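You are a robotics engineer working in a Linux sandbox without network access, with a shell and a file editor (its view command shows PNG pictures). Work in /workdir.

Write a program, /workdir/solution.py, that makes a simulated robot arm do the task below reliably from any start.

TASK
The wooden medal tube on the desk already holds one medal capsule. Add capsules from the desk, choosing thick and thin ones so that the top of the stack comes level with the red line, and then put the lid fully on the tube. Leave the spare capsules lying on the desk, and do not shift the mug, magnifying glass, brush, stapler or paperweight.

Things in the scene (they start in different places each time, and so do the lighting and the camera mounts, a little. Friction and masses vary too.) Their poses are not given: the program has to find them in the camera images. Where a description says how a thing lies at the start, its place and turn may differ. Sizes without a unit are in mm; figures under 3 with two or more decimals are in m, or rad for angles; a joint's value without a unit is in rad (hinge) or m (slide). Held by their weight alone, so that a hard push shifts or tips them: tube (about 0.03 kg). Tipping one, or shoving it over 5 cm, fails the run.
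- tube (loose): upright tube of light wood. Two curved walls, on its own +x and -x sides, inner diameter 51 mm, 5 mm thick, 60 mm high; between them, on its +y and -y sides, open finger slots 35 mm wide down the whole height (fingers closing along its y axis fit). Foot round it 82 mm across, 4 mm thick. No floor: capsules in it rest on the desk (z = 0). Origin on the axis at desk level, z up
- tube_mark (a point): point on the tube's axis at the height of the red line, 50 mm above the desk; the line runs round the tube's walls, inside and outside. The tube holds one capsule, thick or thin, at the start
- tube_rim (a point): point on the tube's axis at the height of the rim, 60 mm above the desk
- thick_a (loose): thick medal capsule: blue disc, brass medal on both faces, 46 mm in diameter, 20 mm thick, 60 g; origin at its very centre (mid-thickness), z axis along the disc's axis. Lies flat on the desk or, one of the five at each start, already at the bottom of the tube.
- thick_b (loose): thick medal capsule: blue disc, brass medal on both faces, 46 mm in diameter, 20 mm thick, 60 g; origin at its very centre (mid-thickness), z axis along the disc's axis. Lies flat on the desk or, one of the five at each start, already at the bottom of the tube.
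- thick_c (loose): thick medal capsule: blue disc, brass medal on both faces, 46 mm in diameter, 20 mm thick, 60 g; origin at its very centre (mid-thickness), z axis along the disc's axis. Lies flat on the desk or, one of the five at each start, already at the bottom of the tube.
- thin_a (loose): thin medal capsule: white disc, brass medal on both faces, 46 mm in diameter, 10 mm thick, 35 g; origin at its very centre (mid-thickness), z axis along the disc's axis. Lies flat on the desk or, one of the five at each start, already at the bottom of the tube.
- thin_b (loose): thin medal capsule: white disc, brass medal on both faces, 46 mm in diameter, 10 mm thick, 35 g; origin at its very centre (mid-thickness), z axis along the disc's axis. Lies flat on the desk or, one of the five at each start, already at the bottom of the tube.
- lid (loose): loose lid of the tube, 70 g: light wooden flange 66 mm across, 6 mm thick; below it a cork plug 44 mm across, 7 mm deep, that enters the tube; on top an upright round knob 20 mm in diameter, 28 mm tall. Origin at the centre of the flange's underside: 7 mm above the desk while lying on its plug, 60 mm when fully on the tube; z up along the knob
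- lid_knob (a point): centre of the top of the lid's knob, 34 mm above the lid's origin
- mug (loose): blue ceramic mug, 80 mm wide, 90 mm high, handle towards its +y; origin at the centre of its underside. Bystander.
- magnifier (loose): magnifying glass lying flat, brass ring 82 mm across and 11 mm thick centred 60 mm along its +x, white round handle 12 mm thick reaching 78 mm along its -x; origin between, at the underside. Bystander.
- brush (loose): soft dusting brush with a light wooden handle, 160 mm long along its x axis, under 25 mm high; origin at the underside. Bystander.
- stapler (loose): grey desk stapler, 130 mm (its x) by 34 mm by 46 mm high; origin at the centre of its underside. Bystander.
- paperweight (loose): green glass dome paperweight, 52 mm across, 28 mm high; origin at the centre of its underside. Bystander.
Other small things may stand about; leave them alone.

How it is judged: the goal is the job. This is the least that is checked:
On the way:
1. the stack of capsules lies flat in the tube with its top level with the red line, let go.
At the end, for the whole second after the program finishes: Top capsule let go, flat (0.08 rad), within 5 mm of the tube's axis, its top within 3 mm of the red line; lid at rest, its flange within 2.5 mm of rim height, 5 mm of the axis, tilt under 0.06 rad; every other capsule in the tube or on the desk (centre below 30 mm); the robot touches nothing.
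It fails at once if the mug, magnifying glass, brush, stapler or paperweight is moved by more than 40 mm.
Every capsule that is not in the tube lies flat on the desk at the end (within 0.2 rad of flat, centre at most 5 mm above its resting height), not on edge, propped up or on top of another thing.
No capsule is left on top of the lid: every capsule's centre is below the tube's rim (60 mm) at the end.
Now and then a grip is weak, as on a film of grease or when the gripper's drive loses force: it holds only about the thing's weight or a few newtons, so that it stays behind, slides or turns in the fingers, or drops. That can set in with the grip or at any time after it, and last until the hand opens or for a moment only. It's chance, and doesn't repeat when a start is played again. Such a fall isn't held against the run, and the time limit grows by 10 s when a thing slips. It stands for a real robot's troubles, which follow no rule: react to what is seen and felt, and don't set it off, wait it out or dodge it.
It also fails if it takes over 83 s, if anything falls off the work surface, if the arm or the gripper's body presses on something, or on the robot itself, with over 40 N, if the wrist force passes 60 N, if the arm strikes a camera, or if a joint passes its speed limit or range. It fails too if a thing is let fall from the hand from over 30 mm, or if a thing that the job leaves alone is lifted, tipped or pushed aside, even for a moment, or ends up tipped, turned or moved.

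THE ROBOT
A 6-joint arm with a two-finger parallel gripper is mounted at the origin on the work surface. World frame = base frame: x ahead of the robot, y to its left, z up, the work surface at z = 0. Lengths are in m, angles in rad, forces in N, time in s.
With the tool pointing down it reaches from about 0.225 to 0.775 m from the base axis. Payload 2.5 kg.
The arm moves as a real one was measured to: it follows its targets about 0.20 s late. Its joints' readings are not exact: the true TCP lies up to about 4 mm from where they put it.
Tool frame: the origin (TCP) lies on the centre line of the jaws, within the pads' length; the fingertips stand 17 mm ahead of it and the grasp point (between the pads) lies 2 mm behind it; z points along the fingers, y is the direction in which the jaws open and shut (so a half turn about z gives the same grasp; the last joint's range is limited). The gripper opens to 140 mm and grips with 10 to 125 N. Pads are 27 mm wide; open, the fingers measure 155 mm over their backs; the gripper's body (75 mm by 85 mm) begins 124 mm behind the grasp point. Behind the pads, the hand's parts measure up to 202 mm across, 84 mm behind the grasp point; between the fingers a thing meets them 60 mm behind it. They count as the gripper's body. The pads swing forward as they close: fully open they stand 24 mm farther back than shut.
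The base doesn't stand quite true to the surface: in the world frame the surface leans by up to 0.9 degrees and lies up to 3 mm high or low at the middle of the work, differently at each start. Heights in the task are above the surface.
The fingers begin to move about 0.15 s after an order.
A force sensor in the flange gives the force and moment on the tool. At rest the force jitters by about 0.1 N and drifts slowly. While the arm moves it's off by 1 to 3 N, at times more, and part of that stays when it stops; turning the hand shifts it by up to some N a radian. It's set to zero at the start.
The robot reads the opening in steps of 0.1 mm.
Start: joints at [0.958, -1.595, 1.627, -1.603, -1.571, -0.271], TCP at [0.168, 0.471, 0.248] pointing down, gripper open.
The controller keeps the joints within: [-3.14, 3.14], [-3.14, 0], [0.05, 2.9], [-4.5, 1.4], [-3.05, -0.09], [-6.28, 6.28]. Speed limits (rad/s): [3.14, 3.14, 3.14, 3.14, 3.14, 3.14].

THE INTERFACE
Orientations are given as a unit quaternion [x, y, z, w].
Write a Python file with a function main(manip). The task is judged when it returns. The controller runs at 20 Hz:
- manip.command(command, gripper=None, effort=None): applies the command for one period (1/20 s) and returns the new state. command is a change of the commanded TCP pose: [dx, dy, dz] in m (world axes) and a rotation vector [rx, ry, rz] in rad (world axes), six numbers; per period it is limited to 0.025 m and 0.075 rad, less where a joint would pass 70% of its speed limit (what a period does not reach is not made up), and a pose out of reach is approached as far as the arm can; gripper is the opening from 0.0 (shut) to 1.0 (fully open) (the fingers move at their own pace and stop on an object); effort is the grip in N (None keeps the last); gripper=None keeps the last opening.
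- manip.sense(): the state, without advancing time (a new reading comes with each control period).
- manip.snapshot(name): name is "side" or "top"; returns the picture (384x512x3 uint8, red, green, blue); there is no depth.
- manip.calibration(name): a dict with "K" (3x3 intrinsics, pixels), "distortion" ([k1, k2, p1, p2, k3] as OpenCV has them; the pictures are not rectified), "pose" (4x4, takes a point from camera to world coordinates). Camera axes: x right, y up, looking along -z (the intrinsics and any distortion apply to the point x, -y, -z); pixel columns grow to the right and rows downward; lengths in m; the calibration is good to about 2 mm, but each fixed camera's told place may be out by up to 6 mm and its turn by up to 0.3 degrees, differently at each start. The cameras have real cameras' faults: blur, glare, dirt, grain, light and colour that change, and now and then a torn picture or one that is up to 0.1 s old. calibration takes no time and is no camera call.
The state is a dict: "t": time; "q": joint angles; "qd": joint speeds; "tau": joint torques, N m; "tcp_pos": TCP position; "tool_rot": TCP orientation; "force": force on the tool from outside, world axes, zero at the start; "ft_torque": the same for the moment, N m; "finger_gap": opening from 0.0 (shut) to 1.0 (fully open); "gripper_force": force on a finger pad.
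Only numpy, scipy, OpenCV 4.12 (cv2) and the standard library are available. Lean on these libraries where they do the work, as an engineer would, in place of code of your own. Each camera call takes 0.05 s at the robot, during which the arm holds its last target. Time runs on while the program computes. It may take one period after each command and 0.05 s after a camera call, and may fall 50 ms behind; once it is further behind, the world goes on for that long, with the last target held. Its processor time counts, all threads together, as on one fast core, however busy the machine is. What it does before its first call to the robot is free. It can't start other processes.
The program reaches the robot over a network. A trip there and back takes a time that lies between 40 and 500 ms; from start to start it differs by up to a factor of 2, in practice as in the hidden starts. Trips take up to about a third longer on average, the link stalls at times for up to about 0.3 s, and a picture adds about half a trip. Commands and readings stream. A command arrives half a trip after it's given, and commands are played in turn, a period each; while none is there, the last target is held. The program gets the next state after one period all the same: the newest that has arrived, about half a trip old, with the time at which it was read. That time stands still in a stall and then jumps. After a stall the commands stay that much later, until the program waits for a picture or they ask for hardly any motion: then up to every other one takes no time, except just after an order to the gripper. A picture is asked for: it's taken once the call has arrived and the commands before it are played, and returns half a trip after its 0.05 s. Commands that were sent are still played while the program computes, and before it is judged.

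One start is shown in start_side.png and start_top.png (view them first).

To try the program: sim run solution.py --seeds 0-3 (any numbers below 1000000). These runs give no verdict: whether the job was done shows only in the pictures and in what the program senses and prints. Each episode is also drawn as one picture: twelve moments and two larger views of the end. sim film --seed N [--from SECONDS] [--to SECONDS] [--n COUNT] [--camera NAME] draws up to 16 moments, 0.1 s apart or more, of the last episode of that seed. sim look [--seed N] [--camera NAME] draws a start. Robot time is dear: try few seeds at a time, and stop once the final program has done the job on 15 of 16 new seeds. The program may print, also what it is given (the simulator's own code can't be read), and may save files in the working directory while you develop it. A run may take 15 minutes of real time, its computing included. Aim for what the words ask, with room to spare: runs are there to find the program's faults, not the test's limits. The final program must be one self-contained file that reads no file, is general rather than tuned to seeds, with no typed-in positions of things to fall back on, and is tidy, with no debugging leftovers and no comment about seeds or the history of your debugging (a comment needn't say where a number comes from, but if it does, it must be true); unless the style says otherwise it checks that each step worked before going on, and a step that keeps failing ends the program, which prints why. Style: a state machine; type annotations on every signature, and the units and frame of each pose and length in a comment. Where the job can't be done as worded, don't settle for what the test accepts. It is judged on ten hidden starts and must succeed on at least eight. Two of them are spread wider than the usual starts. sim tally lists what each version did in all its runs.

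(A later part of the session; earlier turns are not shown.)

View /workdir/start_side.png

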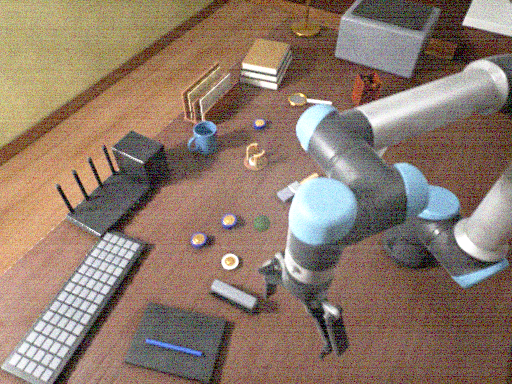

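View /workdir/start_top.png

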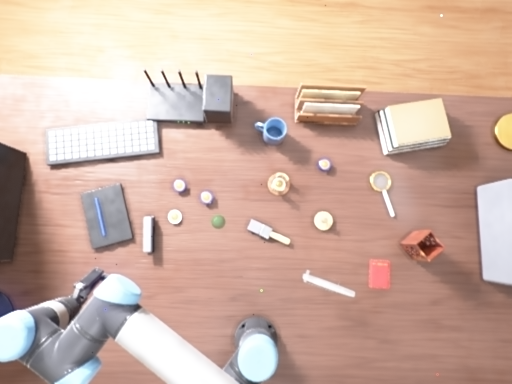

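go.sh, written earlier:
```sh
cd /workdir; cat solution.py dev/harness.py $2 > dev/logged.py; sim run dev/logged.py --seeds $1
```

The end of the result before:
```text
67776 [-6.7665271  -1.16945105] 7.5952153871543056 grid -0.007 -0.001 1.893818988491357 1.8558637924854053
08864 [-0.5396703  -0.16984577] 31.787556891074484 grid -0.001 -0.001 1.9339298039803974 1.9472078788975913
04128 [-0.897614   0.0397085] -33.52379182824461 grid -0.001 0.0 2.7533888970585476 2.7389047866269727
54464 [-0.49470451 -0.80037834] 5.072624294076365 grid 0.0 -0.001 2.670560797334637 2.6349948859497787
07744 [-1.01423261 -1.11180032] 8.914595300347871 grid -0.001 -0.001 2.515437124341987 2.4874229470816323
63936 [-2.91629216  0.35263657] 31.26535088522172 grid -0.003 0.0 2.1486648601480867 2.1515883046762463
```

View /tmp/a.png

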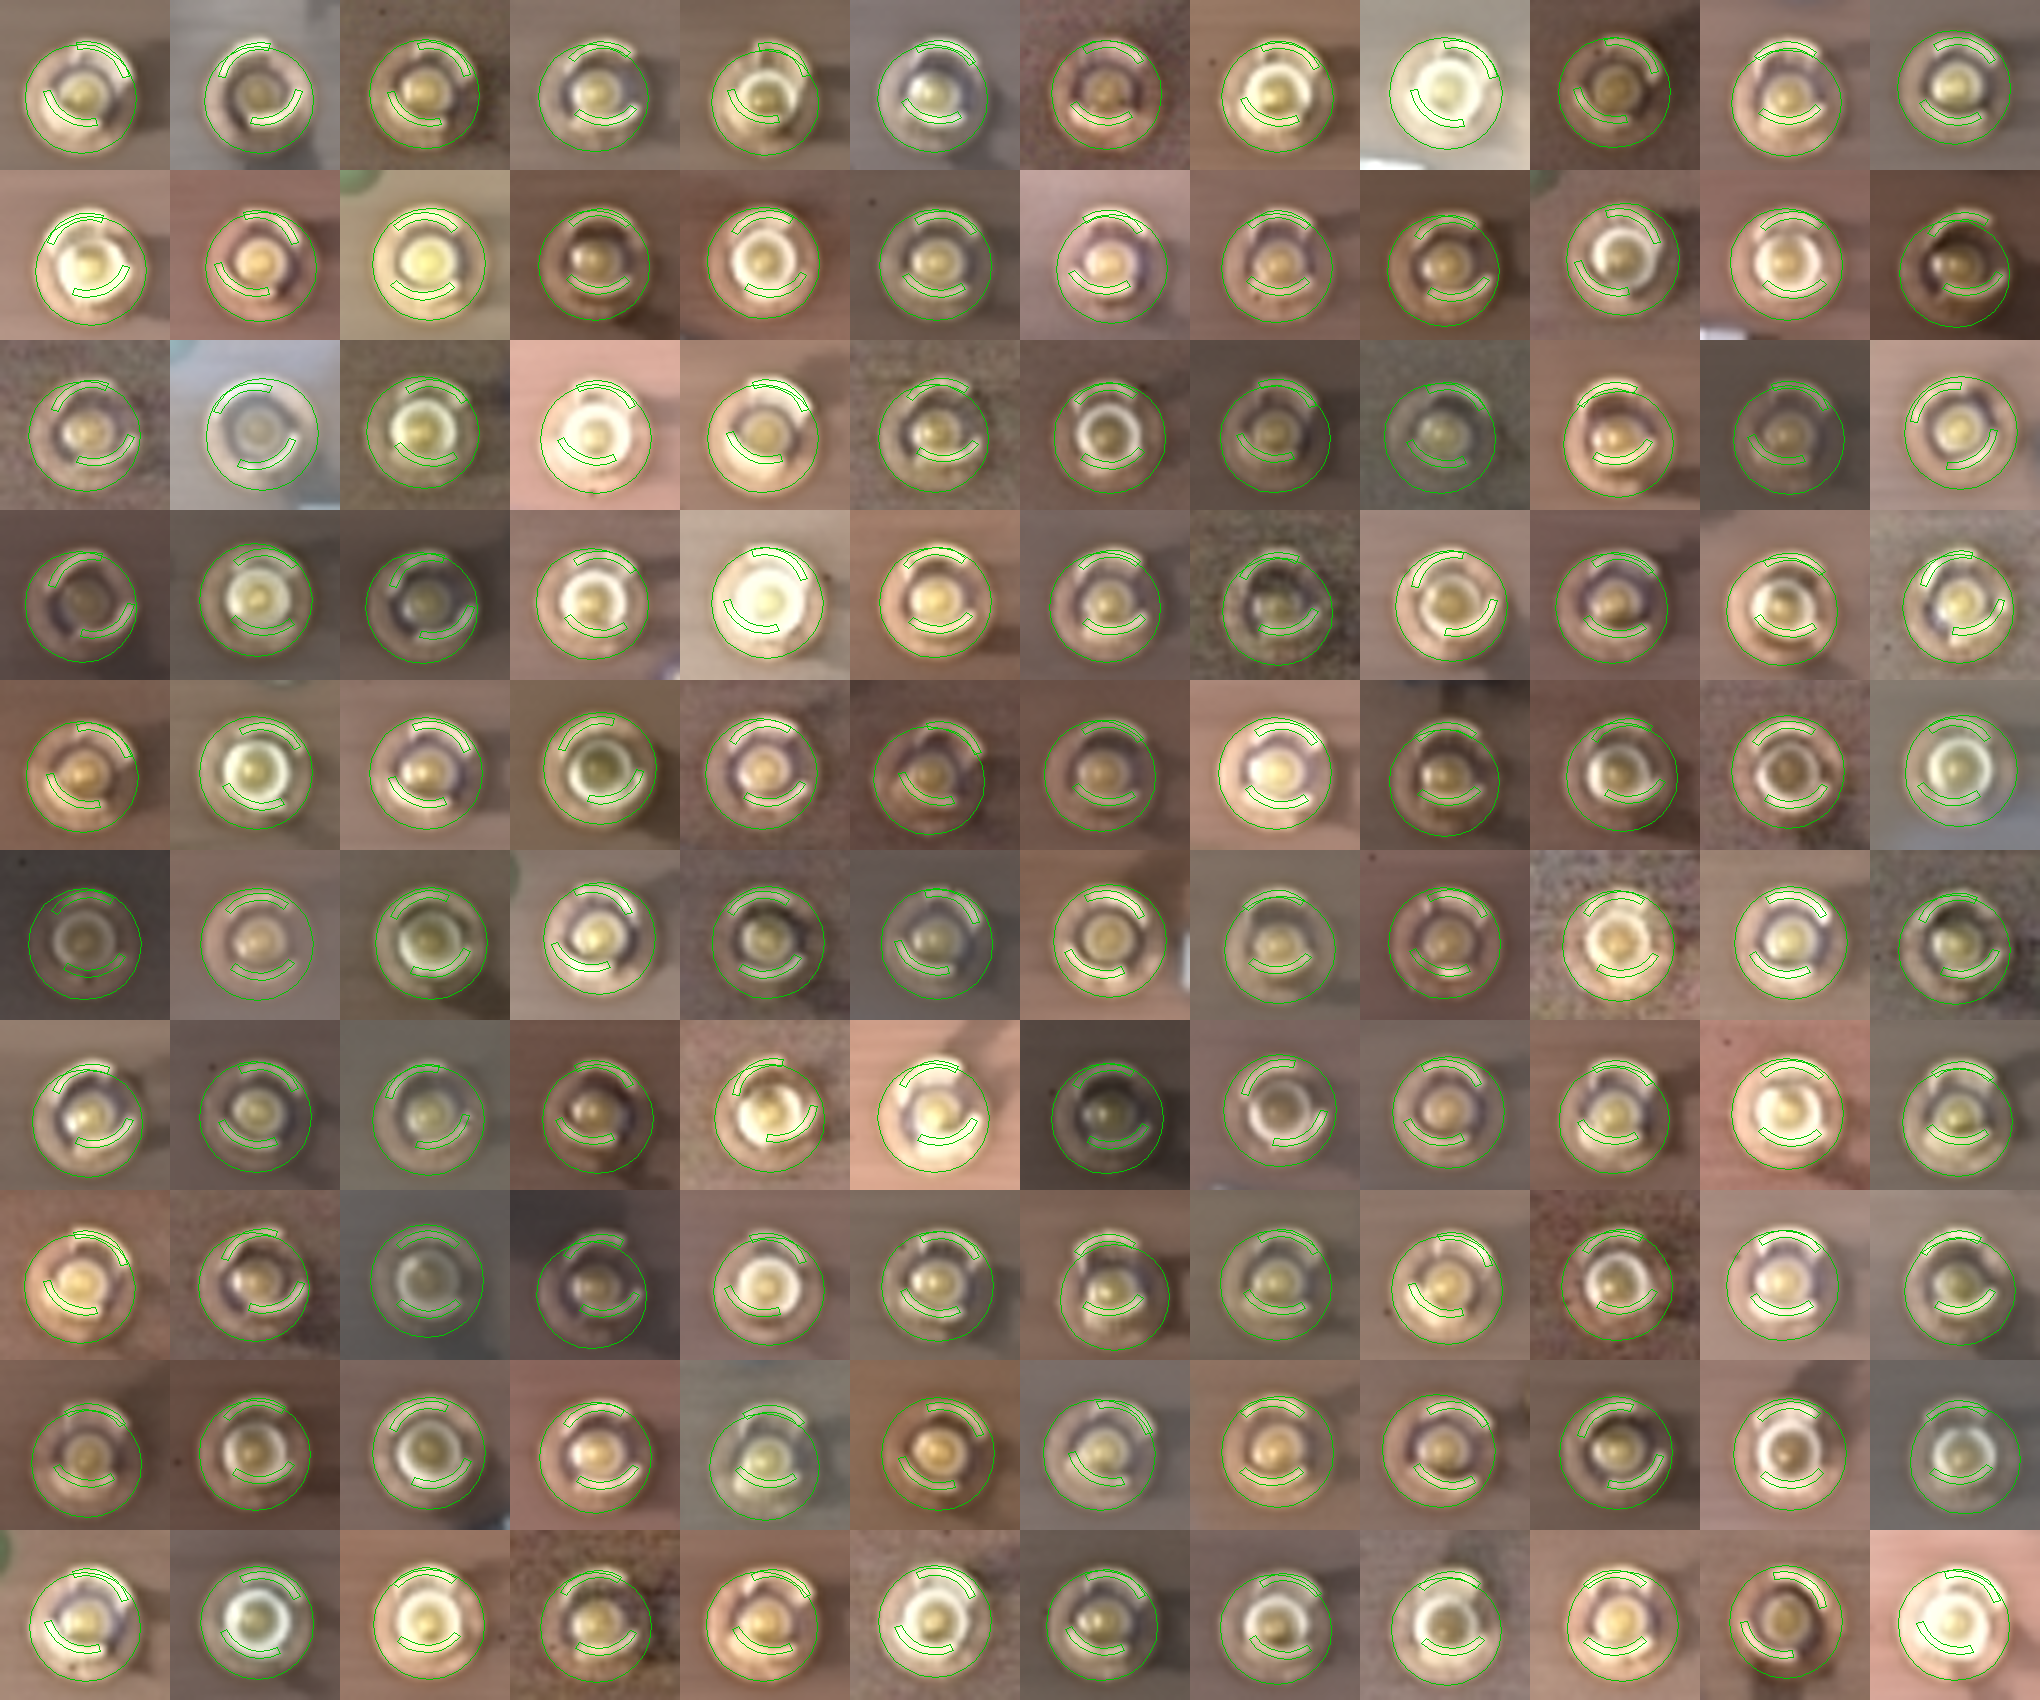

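```bash
cd /workdir; for s in 181 116; do sh dev/go.sh $s | grep -v "drawn\|1 run" | cut -c1-170; done
```

```bash
cd /workdir; sed -n '/^# ----* the arm/,$p' solution.py; awk 'length>110{print FILENAME": "FNR": "length}' solution.py
```

```text
seed 181: ran (54.3 s, 0.59 s of it while the program computed)
  peaks (forces smoothed over 0.04 s; joint_speed as a share of its limit): {'wrist_N': 16.13, 'joint_speed': 0.59}
  printed:
      0.0 s  SURVEY
          tube [679.8, 118.1] yaw 0.0 off [0.0, 0.0] spot None stack 20.0 True [('thin ', 0.94), ('thin ', 0.92), ('thick', 0.9), ('thick', 0.84)] (0.89, [-31.1, -311.9])
      0.0 s  REGISTER
          learn [530.9, 315.2] -1.6
          centred thick capsule [530.9, 315.2] open 82.7 merit 30.4 shift [0.0, 0.0] True gap 45.1 F 12.3
          release height -0.0
     10.6 s  SURVEY
          learn [528.7, 322.9] [2.2, -7.8]
          tube [673.1, 117.0] yaw 8.7 off [2.1, -7.3] spot None stack 20.0 True [('thin ', 0.94), ('thin ', 0.92), ('thick', 0.91), ('thick', 0.84)] (0.89, [-24.3, -310.8
     12.0 s  CENTRE_TUBE
          learn [675.2, 109.7] -0.6
          centred tube [675.2, 109.7] open 77.0 merit 20.0 shift [0.0, 0.0] True gap 60.9 F 12.3
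          release height 0.0
     21.0 s  PICK
     23.9 s  ADD_CAPSULE
          release height 20.1
     28.9 s  PICK
          learn [685.1, 213.3] -0.9
          centred thin capsule [685.1, 213.3] open 62.0 merit 20.0 shift [0.0, 0.0] True gap 44.8 F 12.0
     35.2 s  ADD_CAPSULE
          release height 40.0
     39.6 s  PICK
          learn [650.8, -200.8] -0.4
          centred lid [650.8, -200.8] open 39.2 merit 21.6 shift [0.0, 0.0] True gap 18.6 F 11.6
     46.9 s  CLOSE_TUBE
          release height 52.9
     50.5 s  SURVEY
          tube [673.1, 117.0] yaw 8.7 off [2.1, -7.3] spot [675.2, 109.7] stack 50.0 True [('thin ', 0.94), ('thick', 0.84)] (0.0, [0.0, 0.0])
     52.9 s  done: the tube is filled to the line and closed
    file 67776
seed 116: ran (61.05 s, 0.64 s of it while the program computed)
  peaks (forces smoothed over 0.04 s; joint_speed as a share of its limit): {'wrist_N': 14.23, 'joint_speed': 0.56}
  printed:
      0.0 s  SURVEY
          tube [443.6, 151.1] yaw 0.0 off [0.0, 0.0] spot None stack 20.0 True [('thin ', 0.92), ('thin ', 0.91), ('thick', 0.84), ('thick', 0.83)] (0.88, [-38.2, -451.8]
      0.0 s  REGISTER
          learn [657.8, 126.6] 0.9
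          centred thin capsule [657.8, 126.6] open 82.3 merit 30.1 shift [0.0, 0.0] False gap 44.8 F 12.0
          release height 0.0
     11.3 s  SURVEY
          learn [654.8, 133.1] [2.9, -6.5]
          tube [443.2, 150.2] yaw 31.9 off [2.8, -6.2] spot None stack 20.0 True [('thin ', 0.92), ('thin ', 0.91), ('thick', 0.84), ('thick', 0.84)] (0.87, [-37.7, -450.
     12.6 s  CENTRE_TUBE
          learn [446.0, 144.0] 0.6
          centred tube [446.0, 144.0] open 77.0 merit 4.5 shift [0.0, 0.0] False gap 60.9 F 12.0
          release height -0.0
     23.2 s  PICK
     26.0 s  ADD_CAPSULE
          release height 20.1
     31.5 s  PICK
          learn [530.6, 424.4] 1.1
          centred thick capsule [530.6, 424.4] open 62.0 merit 20.0 shift [0.0, 0.0] True gap 45.1 F 12.1
     39.1 s  ADD_CAPSULE
          release height 30.2
     45.5 s  PICK
          learn [408.2, -306.8] -1.0
          centred lid [408.2, -306.8] open 38.9 merit 21.4 shift [0.0, 0.0] True gap 18.6 F 11.6
     53.3 s  CLOSE_TUBE
          release height 53.1
     57.5 s  SURVEY
          tube [443.2, 150.2] yaw 31.9 off [2.8, -6.2] spot [446.0, 144.0] stack 50.0 True [('thin ', 0.92), ('thick', 0.84)] (0.0, [0.0, 0.0])
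     59.7 s  done: the tube is filled to the line and closed
    file 08864
```

```text
# ------------------------------------------------------------------- the arm

PERIOD = 0.05                           # s
STROKE = 0.140                          # m, full opening of the jaws
GRIP = 12.0                             # N, so light that a jammed thing slides in the pads
FAST, CARRY, DOWN, GENTLE = 0.45, 0.35, 0.25, 0.07      # m/s
TURN_RATE, JOINT_RATE = 1.45, 2.0       # rad/s
NEAREST = 0.26                          # m, paths keep this far from the base's axis
NEAR = 0.0015                           # m, close enough to a target to go on


def tip_ahead(opening: float) -> float:
    """How far (m) the fingertips stand below the TCP; they swing on links of about 0.1 m."""
    return 0.017 - 0.1 * float(np.cos(0.05) - np.cos(np.arcsin(opening / 0.2 - 0.05)))


class Arm:
    """Straight moves of the downward tool, moves by touch, and the jaws."""

    def __init__(self, manip: Any) -> None:
        self.manip = manip
        self.state = manip.sense()
        self.target = np.array(self.state["tcp_pos"], float)    # m, commanded TCP
        self.yaw = self.measured_yaw()                          # commanded, not wrapped
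        self.opening = STROKE                                   # m, commanded
        self.held: Kind | None = None

    @property
    def gap(self) -> float:
        """Measured opening (m)."""
        return float(self.state["finger_gap"]) * STROKE

    @property
    def z(self) -> float:
        """Measured z of the TCP (m)."""
        return float(self.state["tcp_pos"][2])

    def measured_yaw(self) -> float:
        jaws = Rotation.from_quat(self.state["tool_rot"]).apply([0.0, 1.0, 0.0])
        return float(np.arctan2(jaws[1], jaws[0]))

    def nearest_yaw(self, yaw: float) -> float:
        """The same grasp as yaw with the least turning, well inside the wrist's range."""
        same = yaw % np.pi + np.pi * np.arange(-2, 2)
        return float(min(same[np.abs(same) < 3.6], key=lambda a: abs(a - self.yaw)))

    def step(self, target: Array | None = None, yaw: float | None = None,
             opening: float | None = None) -> None:
        """One period towards a TCP position (m), yaw and opening (m); None keeps each."""
        target = self.target if target is None else target
        yaw = self.yaw if yaw is None else yaw
        change = [*(target - self.target), 0.0, 0.0, yaw - self.yaw]
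        if opening is None:
            self.state = self.manip.command(change)
        else:
            self.state = self.manip.command(change, opening / STROKE, GRIP)
            self.opening = opening
        self.target, self.yaw = np.array(target, float), yaw
        if self.held and self.gap < self.held.width - 0.008:
            name, self.held = self.held.name, None
            raise Slip(f"the {name} slipped out of the hand")

    def wait_for(self, done: Callable[[], bool], timeout: float) -> bool:
        end = self.state["t"] + timeout
        while not done() and self.state["t"] < end:
            self.step()
        return done()

    def pause(self, duration: float) -> None:
        self.wait_for(lambda: False, duration)

    def move(self, xy: Array, z: float, yaw: float | None = None, speed: float = FAST,
             stop: Callable[[], bool] | None = None) -> None:
        """Send the TCP straight to xy, z (m), unless stop() comes true; does not wait for it."""
        start, start_yaw = self.target, self.yaw
        way = np.append(xy, z) - start
        turn = 0.0 if yaw is None else yaw - start_yaw
        line = start + np.linspace(0, 1, 21)[:, None] * way
        swing = 20 * np.abs(np.diff(np.arctan2(line[:, 1], line[:, 0]))).max()
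        duration = max(np.linalg.norm(way) / speed, abs(turn) / TURN_RATE,
                       (1.2 * swing + abs(turn)) / JOINT_RATE)
        count = max(1, int(np.ceil(duration / PERIOD)))
        pace = np.convolve(np.ones(count), np.ones(min(count, 4)))
        for share in np.cumsum(pace) / pace.sum():
            if stop and stop():
                return
            point = start + share * way
            point[:2] *= max(1.0, NEAREST / np.hypot(*point[:2]))
            self.step(point, start_yaw + share * turn)

    def move_z(self, z: float, speed: float = FAST) -> None:
        self.move(self.target[:2], z, speed=speed)

    def arrived(self, within: float = 0.0006) -> bool:
        """Is the TCP within this distance (m) of its target, and turned as told?"""
        return (distance(self.state["tcp_pos"], self.target) < within
                and abs(np.sin(self.measured_yaw() - self.yaw)) < 40 * within)

    def settle(self, within: float = 0.0006) -> None:
        if not self.wait_for(lambda: self.arrived(within), 2.0):
            raise Setback("the arm does not reach its target")

    def feeler(self, force: float) -> Callable[[], bool]:
        """A test for a push from below of this much (N) more than now, or for any on empty pads."""
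        rest = self.state["force"][2]
        return lambda: bool(self.state["force"][2] - rest > force
                            or (not self.held and self.state["gripper_force"] > 0.5))

    def back_off(self) -> float:
        """Take the load off after a contact; returns the TCP's z (m) at the contact."""
        contact = self.z
        self.step(np.append(self.target[:2], contact + 0.002))
        return contact

    def touch(self, lowest: float, force: float = 3.5) -> float | None:
        """Creep down to a contact and return its TCP z (m), or None on reaching z = lowest.

        The target never leads the measured TCP by more than a millimetre or two, which
        bounds the force however late the readings come. The arm is stiffer near its base.
        """
        lead = 0.0028 * float(np.hypot(*self.target[:2]))
        self.settle(NEAR)
        felt, end = self.feeler(force), self.state["t"] + 12.0
        while not felt():
            if self.z < lowest:
                return None
            if self.state["t"] > end:
                raise Setback("the hand neither sinks nor feels anything")
            self.step(np.append(self.target[:2], min(self.target[2], self.z - lead)))
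        return self.back_off()

    def lower(self, z: float) -> float | None:
        """Take the held thing down to TCP z (m); returns the TCP's z if it meets something."""
        for _ in range(3):
            felt = self.feeler(5.0)
            self.move(self.target[:2], z, speed=GENTLE, stop=felt)
            self.wait_for(lambda: felt() or self.arrived(NEAR), 2.0)
            if not felt():
                break
            # The sensor is rough on the move, so a contact counts only if it is felt again.
            contact = self.touch(self.back_off() - 0.003)
            if contact is not None:
                return contact
        return None

    def open_to(self, opening: float) -> None:
        """Let go and set the jaws to an opening (m)."""
        self.held = None
        self.step(opening=opening)
        if not self.wait_for(lambda: abs(self.gap - opening) < 0.002, 2.0):
            raise Setback("the jaws do not open")

    def squeeze(self, width: float) -> bool:
        """Close softly; is there something about this wide (m) between the pads?"""
        for opening in np.arange(self.opening, width - 0.004, -0.005)[1:]:
            self.step(opening=float(opening))
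        self.step(opening=max(width - 0.015, 0.0))
        self.wait_for(lambda: self.state["gripper_force"] > GRIP / 2 or self.gap < width + 0.001, 1.5)
        self.pause(0.07)
        return width - 0.005 < self.gap < width + 0.002

    def stop(self) -> None:
        """Come to rest; if that is not at the target, go on from the measured pose."""
        held, self.held = self.held, None
        if not self.wait_for(lambda: self.arrived(0.003), 1.0):
            self.target = np.array(self.state["tcp_pos"], float)
            self.yaw += float(np.arcsin(np.sin(self.measured_yaw() - self.yaw)))
        self.held = held


# ------------------------------------------------------------ choosing grips

# Points of a finger seen from above: out from the pad's face, across it, and how
# far each may overlap a neighbour, since the outer parts are higher up (all m).
FINGER = np.array([(out, across, spare) for across in (-0.0135, 0.0, 0.0135)
                   for out, spare in ((0.0, 0.0), (0.008, 0.0), (0.020, 0.004), (0.035, 0.013))])
PLAY = 0.005                            # m, each side, when the jaws let go
AMPLE = 0.012                           # m, clearance beyond which more is no better


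@dataclass
class Grip:
    """Two squeezes that centre a thing under the hand."""
    thing: Sighting
    opening: float      # m, before each squeeze
    yaws: tuple[float, float]
    shift: Array        # m, base frame: drawn away from its neighbours between the squeezes
    turn_low: bool      # the fingers can go round it without rising
    merit: float        # m, clearance less penalties


def finger_room(space: Array, xy: Array, yaws: Array, opening: float) -> Array:
    """Clearance (m) of both fingers at each yaw, round the seen position xy (m)."""
    reach = (heading(yaws)[:, None] * (opening / 2 + FINGER[:, :1])
             + heading(yaws + np.pi / 2)[:, None] * FINGER[:, 1:2])
    return (np.minimum(sample(space, xy + reach), sample(space, xy - reach)) + FINGER[:, 2]).min(axis=1)


def plan_grip(space: Array, thing: Sighting, error: float, tube_yaw: float) -> Grip:
    """The roomiest grip on a thing whose position may be off by error (m)."""
    width, shifts = thing.kind.width, [np.zeros(2)]
    if thing.kind is TUBE:
        # Only the walls can be squeezed; a smaller angle between the squeezes centres less well.
        pairs = np.radians([(-45, 45), (-45, 15), (-15, 45), (-45, -15), (15, 45), (-15, 15)]) + tube_yaw
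    else:
        pairs = np.radians(np.arange(0, 180, 10)[:, None] + [0, 90])
    if thing.kind in (THICK, THIN):
        shifts += [far * way for far in (0.015, 0.030) for way in heading(np.arange(8) * np.pi / 4)]
    opening = width + 2 * error
    first = finger_room(space, thing.xy, pairs[:, 0], opening)
    penalty = 0.012 * np.abs(np.cos(pairs[:, 1] - pairs[:, 0]))
    grips = []
    for shift in shifts:
        spot = thing.xy + shift
        room = np.minimum(first, finger_room(space, spot, pairs[:, 1], opening))
        if shift.any():
            room = np.minimum(room, finger_room(space, spot, pairs[:, 0], opening))
            room = np.minimum(room, sample(space, np.array([spot, spot - shift / 2])).min() - width / 2)
        merit = np.minimum(room, AMPLE + error) - penalty - 0.15 * np.linalg.norm(shift)
        best = int(np.argmax(merit + 0.01 * np.minimum(room, 0.04)))
        around = finger_room(space, spot, np.radians(np.arange(0, 180, 10)), opening).min()
        grips.append(Grip(thing, opening, tuple(pairs[best]), shift, around > error - 0.003, float(merit[best])))
    return max(grips, key=lambda grip: grip.merit)


# ------------------------------------------------------------------- the job

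LOOKOUT = np.array([0.28, 0.0, 0.28])   # m, TCP: folded up, the arm hides nothing that matters
HIGH = 0.20                             # m, TCP z for crossing to and from the lookout
CLEAR = 0.10                            # m, height of a carried thing: above the mug
LAST_LOOK = 76.0                        # s, after this there is no time for a closing look
TRIES = 4                               # failures of one step that end the program


class State(Enum):
    SURVEY = auto()         # look at the desk
    REGISTER = auto()       # centre a capsule, so that the next look shows the camera's error
    CENTRE_TUBE = auto()
    GAUGE_STACK = auto()    # feel how high the stack is
    PICK = auto()
    ADD_CAPSULE = auto()
    PUT_BACK = auto()       # a capsule that would not go in
    CLOSE_TUBE = auto()
    GAUGE_LID = auto()      # feel whether the lid is fully on
    DONE = auto()


class Job:
    """The state machine: each step checks its own result and returns the next state."""

    def __init__(self, manip: Any) -> None:
        self.arm = Arm(manip)
        self.top, self.side = Camera(manip, "top"), Camera(manip, "side")
        self.desk = Trend(0.0025, 0.008, 0.0005, 1)     # m, z of the desk
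        self.offset = Trend(0.007, 0.005, 0.0012, 2)    # m, base frame less seen position
        self.registered = False
        self.view: DeskView | None = None
        self.capsules: list[Sighting] = []              # those on the desk
        self.lid: Sighting | None = None
        self.tube: Sighting | None = None
        self.tube_yaw = 0.0                             # of the tube's x axis
        self.tube_spot: Array | None = None             # m, where the hand has centred the tube
        self.ready: Grip | None = None                  # of a capsule left centred at self.spot
        self.spot = np.zeros(2)                         # m, where the last piece was centred
        self.untouched: list[Array] = []                # m, seen places of the other capsules
        self.stack = THICK.face                         # m, its height, or the most it can be
        self.stack_sure = False
        self.pick_yaw = 0.0
        self.lost_at = np.zeros(2)                      # m, where the hand last parted with a thing
        self.lid_seated: bool | None = None             # None: not known
        self.carried: Kind | None = None                # taken up since the last look

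    def run(self) -> None:
        steps = {State.SURVEY: self.survey, State.REGISTER: self.register,
                 State.CENTRE_TUBE: self.centre_tube, State.GAUGE_STACK: self.gauge_stack,
                 State.PICK: self.pick, State.ADD_CAPSULE: self.add_capsule,
                 State.PUT_BACK: self.put_back, State.CLOSE_TUBE: self.close_tube,
                 State.GAUGE_LID: self.gauge_lid}
        state, failures = State.SURVEY, Counter()
        while state is not State.DONE:
            self.say(state.name)
            try:
                state = steps[state]()
            except Setback as setback:
                self.say(f"{state.name} failed: {setback}")
                if isinstance(setback, Slip):
                    self.lost_at = np.array(self.arm.state["tcp_pos"][:2])
                self.arm.stop()
                if not self.arm.held:
                    self.withdraw()
                failures[state] += 1
                if failures[state] >= TRIES:
                    self.say(f"giving up: {state.name} keeps failing ({setback})")
                    return
                state = State.PUT_BACK if self.arm.held else State.SURVEY
        self.arm.wait_for(lambda: self.arm.arrived(0.005), 1.0)
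        if abs(self.unseen() - self.stack) > SAME_HEIGHT:
            self.say("the tube is filled and closed, but a spare capsule is not seen flat on the desk")
        else:
            self.say("done: the tube is filled to the line and closed")

    def say(self, message: str) -> None:
< truncated lines 303-324 >
...e(pieces)
        pieces = [piece for piece in pieces if distance(piece.xy, tube.xy) > 0.045
                  and (piece.score > PLAIN or distance(piece.xy, tube.xy) > 0.055)]
        self.capsules = [piece for piece in pieces if piece.kind is not LID][:4]
        self.lid = next((piece for piece in pieces if piece.kind is LID), None)
        if not self.stack_sure and not self.untouched:
            # At the start, the one capsule that is not on the desk is in the tube.
            self.stack_sure = len(self.capsules) == 4 and 0.005 < self.unseen() < 0.025
            self.stack = self.unseen() if self.stack_sure else THICK.face
        if self.tube is None:
            self.tube = tube
        elif self.carried is LID and self.lid is None and self.lost_near_tube():
            self.lid = Sighting(LID, tube.xy, 0.0, SEATED)
        else:
            rough = self.find_tube(pieces).xy
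            self.tube.xy, self.tube_yaw = locate_tube(top, side, rough, self.stack)
            self.learn_camera_error()
            self.take_stock()
        return self.decide()

    def find_tube(self, pieces: list[Sighting]) -> Sighting:
        """The best match that is neither the lid nor the hand; later, the one near the known tube."""
        for tube in self.view.find_tubes():
            if self.tube:
                if distance(tube.xy, self.tube.xy) < 0.05:
                    return tube
            elif distance(tube.xy, self.arm.target[:2]) > 0.15 and not any(
                    piece.kind is LID and piece.score > tube.score and distance(tube.xy, piece.xy) < 0.04
                    for piece in pieces):
                return tube
        raise Setback("the tube is not to be seen")

    def lost_near_tube(self) -> bool:
        """Did the carried piece leave the hand within a fall's reach of the tube?"""
        return distance(self.lost_at, self.tube.xy) < 0.15

    def unseen(self) -> float:
        """Total thickness (m) of the capsules that are not seen on the desk."""
        return ALL_CAPSULES - sum(capsule.kind.face for capsule in self.capsules)

    def learn_camera_error(self) -> None:
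        """Compare where the centred capsule is seen with where the hand left it."""
        if self.ready and not self.registered:
            kind = self.ready.thing.kind
            same = [c for c in self.capsules if c.kind is kind and distance(c.xy, self.spot) < 0.03]
            if not same:
                self.ready = None
                raise Setback("the centred capsule is not where it was left")
            self.offset.learn(same[0].xy, self.spot - same[0].xy)
            self.registered = True

    def strays(self) -> list[Sighting]:
        """Capsules that are not where any of the others lay at the last pick."""
        return [c for c in self.capsules if all(distance(c.xy, xy) > 0.005 for xy in self.untouched)]

    def take_stock(self) -> None:
        """Doubt whatever a fallen piece may have changed: the stack, and the tube's place."""
        if self.carried and self.lost_near_tube():
            fallen = [self.lid] if self.carried is LID else self.strays()
            if not fallen or any(distance(piece.xy, self.tube.xy) < TUBE.radius + piece.kind.radius + 0.01
                                 for piece in fallen):
                self.tube_spot = None
            if self.carried is not LID and self.unseen() > self.stack + SAME_HEIGHT:
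                self.stack, self.stack_sure = min(self.stack + self.carried.face, MARK), False
        self.carried = None
        if self.tube_spot is not None and distance(self.place_of(self.tube), self.tube_spot) > 0.004:
            self.tube_spot = None

    # ---- planning

    def place_of(self, thing: Sighting) -> Array:
        """Base-frame position (m) of a seen thing."""
        return thing.xy + self.offset.at(thing.xy)

    def tcp_z(self, xy: Array, height: float, opening: float) -> float:
        """TCP z (m) that puts the fingertips at a height (m) over xy, with this opening (m)."""
        return float(self.desk.at(xy)[0]) + height + tip_ahead(opening)

    def plan(self, thing: Sighting) -> Grip:
        others = [other for other in (*self.capsules, self.lid, self.tube)
                  if other and other is not thing and not thing.base]
        error = max(0.004 + 2.0 * self.offset.doubt(thing.xy), 0.015 if thing.base else 0.008)
        return plan_grip(self.view.free_space(thing, others), thing, error, self.tube_yaw)

    def useful_capsules(self) -> list[Sighting]:
        """Capsules that are part of the shortest way to fill the tube to the line."""
        if not self.stack_sure:
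            return [capsule for capsule in self.capsules if capsule.kind is THICK]
        for count in (1, 2, 3):
            kinds = {capsule.kind for group in combinations(self.capsules, count) for capsule in group
                     if abs(self.stack + sum(c.kind.face for c in group) - MARK) < SAME_HEIGHT}
            if kinds:
                return [capsule for capsule in self.capsules if capsule.kind in kinds]
        return []

    def plan_capsule(self) -> Grip:
        """The grip on the next capsule: one that has been dropped, or else a roomy and near one."""
        useful = self.useful_capsules()
        if not useful:
            raise Setback("the capsules in sight cannot fill the tube to the line")
        kinds = {capsule.kind for capsule in useful}
        choice = [capsule for capsule in self.strays() if capsule.kind in kinds] or useful
        return max(map(self.plan, choice),
                   key=lambda grip: grip.merit - 0.01 * distance(grip.thing.xy, self.tube.xy))

    # ---- moving

    def go_over(self, xy: Array, yaw: float, opening: float) -> None:
        """Bring the empty hand over xy (m) with this yaw and opening (m)."""
        arm = self.arm
        arm.step(opening=opening)
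        z = HIGH if arm.target[2] >= HIGH else self.tcp_z(xy, CLEAR + 0.015, 0.0)
        arm.move(xy, z, arm.nearest_yaw(yaw))

    def rise(self) -> None:
        """Take the empty hand straight up, clear of everything."""
        xy = self.arm.target[:2]
        self.arm.move_z(max(self.arm.target[2], self.tcp_z(xy, CLEAR + 0.015, 0.0)))

    def withdraw(self) -> None:
        """After a setback: open a little, and go straight up."""
        arm = self.arm
        arm.step(opening=min(max(arm.gap + 2 * PLAY, arm.opening), STROKE))
        arm.pause(0.4)
        self.rise()

    def feel_ledge(self, grip: Grip) -> float:
        """Bring the open fingers down beside a thing; returns the z (m) of its underside."""
        thing, xy, opening = grip.thing, self.arm.target[:2], grip.opening
        if thing.kind.ledge:
            opening = min(opening, 2 * thing.kind.radius - 0.006)   # so as not to miss the ledge
        expected = self.tcp_z(xy, thing.base + thing.kind.ledge, opening)
        margin = 0.0012 + 2.7 * self.desk.doubt(xy)
        # A lid may sit askew on the tube, and a fallen piece may lie on something.
        caution = 0.009 if thing.base else 0.020 if grip.merit < 0 else 0.0
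        self.arm.move_z(expected + margin + caution, DOWN)
        if opening < grip.opening:
            self.arm.settle(0.02)
            self.arm.open_to(opening)
        contact = self.arm.touch(expected - margin - 0.004)
        if contact is None:
            raise Setback(f"nothing is felt beside the {thing.kind.name}")
        underside = contact - tip_ahead(opening) - thing.kind.ledge
        if not thing.base and contact < expected + margin + 0.002:
            self.desk.learn(xy, underside)
        return underside

    def squeeze(self, kind: Kind) -> None:
        if not self.arm.squeeze(kind.width):
            raise Setback(f"the jaws close to {self.arm.gap * 1e3:.0f} mm on the {kind.name}")

    def centre(self, grip: Grip) -> Array:
        """Squeeze a thing from two sides and keep hold; returns where (m) its axis now is."""
        arm, kind = self.arm, grip.thing.kind
        xy = self.place_of(grip.thing)
        first, second = grip.yaws
        self.go_over(xy, first, grip.opening)
        z = self.feel_ledge(grip) + kind.tips + tip_ahead(kind.width)
        arm.step(np.append(xy, z))
        arm.settle(NEAR)
        self.squeeze(kind)
        if grip.shift.any():
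            xy = xy + grip.shift
            arm.move(xy, z + 0.0015, speed=GENTLE)
            arm.move_z(z)
            arm.settle(NEAR)
        arm.open_to(grip.opening)       # as wide as before: the thing is not yet centred sideways
        if not grip.turn_low:
            arm.move_z(z + RIM + 0.005)
        arm.move(xy, arm.target[2], arm.nearest_yaw(second))
        if not grip.turn_low:
            arm.move_z(z, DOWN)
        arm.settle(NEAR)
        self.squeeze(kind)
        return xy

    def tube_axis(self, height: float) -> Array:
        """Base-frame x, y (m) of the tube's axis at a height (m): it leans with the desk."""
        return self.tube_spot - height * self.desk.weights[1:, 0]

    def held_z(self, kind: Kind, xy: Array, height: float) -> float:
        """TCP z (m) that puts the held thing's underside at a height (m) over xy."""
        return self.tcp_z(xy, height + kind.tips, kind.width)

    def let_go(self, kind: Kind, z: float) -> None:
        """Release at TCP z (m) and rise."""
        self.arm.held, self.lost_at = None, self.arm.target[:2]
        self.arm.step(np.append(self.arm.target[:2], z))
        self.arm.open_to(kind.width + 2 * PLAY)
        self.rise()

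    # ---- steps with the hand

    def register(self) -> State:
        self.ready, grip = None, self.plan_capsule()
        self.spot = self.centre(grip)
        self.let_go(grip.thing.kind, self.arm.target[2])
        self.ready = grip
        return State.SURVEY

    def centre_tube(self) -> State:
        self.tube_spot = self.centre(self.plan(self.tube))
        self.let_go(TUBE, self.arm.target[2])
        return self.decide()

    def gauge_stack(self) -> State:
        """Close the jaws through the slots, lower and lower, until they meet a capsule."""
        arm, xy, opening = self.arm, self.tube_axis(MARK), THICK.width + 2 * PLAY

        def meets(height: float) -> bool:
            arm.move_z(self.tcp_z(xy, height, THICK.width), GENTLE)
            arm.settle()
            arm.squeeze(THICK.width)
            met = arm.gap > THICK.width - 0.008
            arm.open_to(opening)
            return met

        self.go_over(xy, self.tube_yaw + np.pi / 2, opening)
        arm.move_z(self.tcp_z(xy, RIM + 0.002, opening), DOWN)
        if arm.touch(self.tcp_z(xy, RIM - 0.002, opening)) is not None:
            self.tube_spot = None
            raise Setback("the fingers do not enter the slots")
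        if meets(self.stack + 0.004):
            raise Setback("a capsule stands up in the tube")
        while self.stack > THIN.face + SAME_HEIGHT and not meets(self.stack - 0.005):
            self.stack -= THIN.face
        self.stack_sure = True
        self.rise()
        return self.decide()

    def pick(self) -> State:
        arm, ready, self.ready = self.arm, self.ready, None
        centred = [c for c in self.useful_capsules() if distance(self.place_of(c), self.spot) < 0.002]
        if self.stack > MARK - SAME_HEIGHT:
            if self.lid is None:
                raise Setback("the lid is not seen standing on the desk")
            piece, self.spot = self.lid, self.centre(self.plan(self.lid))
        elif ready and centred:
            piece = centred[0]
            self.go_over(self.spot, ready.yaws[1], min(ready.opening, piece.kind.width + 4 * PLAY))
            arm.move_z(self.held_z(piece.kind, self.spot, 0.0), DOWN)
            arm.settle(NEAR)
            self.squeeze(piece.kind)
        else:
            grip = self.plan_capsule()
            piece, self.spot = grip.thing, self.centre(grip)
        self.capsules = [capsule for capsule in self.capsules if capsule is not piece]
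        self.untouched = [capsule.xy for capsule in self.capsules]
        self.carried = arm.held = piece.kind
        self.pick_yaw, self.lid_seated = arm.yaw, None
        arm.move_z(self.held_z(piece.kind, self.spot, CLEAR), CARRY)
        return State.CLOSE_TUBE if piece.kind is LID else State.ADD_CAPSULE

    def add_capsule(self) -> State:
        arm, kind, xy = self.arm, self.carried, self.tube_axis(MARK)
        arm.move(xy, self.held_z(kind, xy, CLEAR), arm.nearest_yaw(self.tube_yaw + np.pi / 2), CARRY)
        arm.settle(0.005)
        rim, seat = self.held_z(kind, xy, RIM), self.held_z(kind, xy, self.stack)
        if (arm.lower(rim) or arm.touch(rim - kind.tips - 0.001)) is not None:
            return State.PUT_BACK
        contact = arm.lower(seat + 0.001) or arm.touch(seat - 0.003)
        sure = contact is not None and abs(contact - seat) < SAME_HEIGHT
        if contact is not None and contact > seat + SAME_HEIGHT:
            # It has slid or turned in the fingers: press it flat on the stack.
            contact = arm.touch(seat, force=12.0)
        self.let_go(kind, contact or arm.z)
        self.stack, self.stack_sure, self.carried = self.stack + kind.face, sure, None
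        return self.decide()

    def put_back(self) -> State:
        arm, kind = self.arm, self.carried
        self.tube_spot = None
        arm.move_z(self.held_z(kind, self.spot, CLEAR), CARRY)
        arm.move(self.spot, arm.target[2], self.pick_yaw, CARRY)
        arm.settle(0.003)
        floor = self.held_z(kind, self.spot, 0.0)
        arm.lower(floor + 0.003)
        contact = arm.touch(floor - 0.002, force=8.0)
        self.let_go(kind, floor if contact is None else contact)
        raise Setback(f"the {kind.name} met the rim and was put back")

    def close_tube(self) -> State:
        arm, xy = self.arm, self.tube_axis(RIM)
        arm.move(xy, self.held_z(LID, xy, CLEAR), speed=CARRY)
        arm.settle(0.005)
        seat = self.held_z(LID, xy, SEATED)
        contact = arm.lower(seat + 0.002) or arm.touch(seat - 0.003)
        if contact is not None and abs(contact - seat) < 0.002:
            self.lid_seated = True
        self.let_go(LID, contact or arm.z)
        out_of_time = arm.state["t"] > LAST_LOOK
        return State.DONE if self.lid_seated and out_of_time else State.SURVEY

    def gauge_lid(self) -> State:
        """Touch the knob's top, whose height shows whether the lid is fully on."""
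        arm, xy = self.arm, self.place_of(self.lid)
        self.go_over(xy, arm.yaw, 0.0)
        top = self.tcp_z(xy, KNOB, 0.0)
        arm.move_z(top + 0.011, DOWN)
        contact = arm.touch(top - 0.004)
        self.rise()
        if contact is None:
            raise Setback("the lid is neither on the tube nor standing on the desk")
        self.lid_seated = abs(contact - top) < 0.002
        if not self.lid_seated:
            raise Setback("the lid is not fully on")
        return State.DONE


def main(manip: Any) -> None:
    Job(manip).run()
solution.py: 377: 115
solution.py: 633: 113
```

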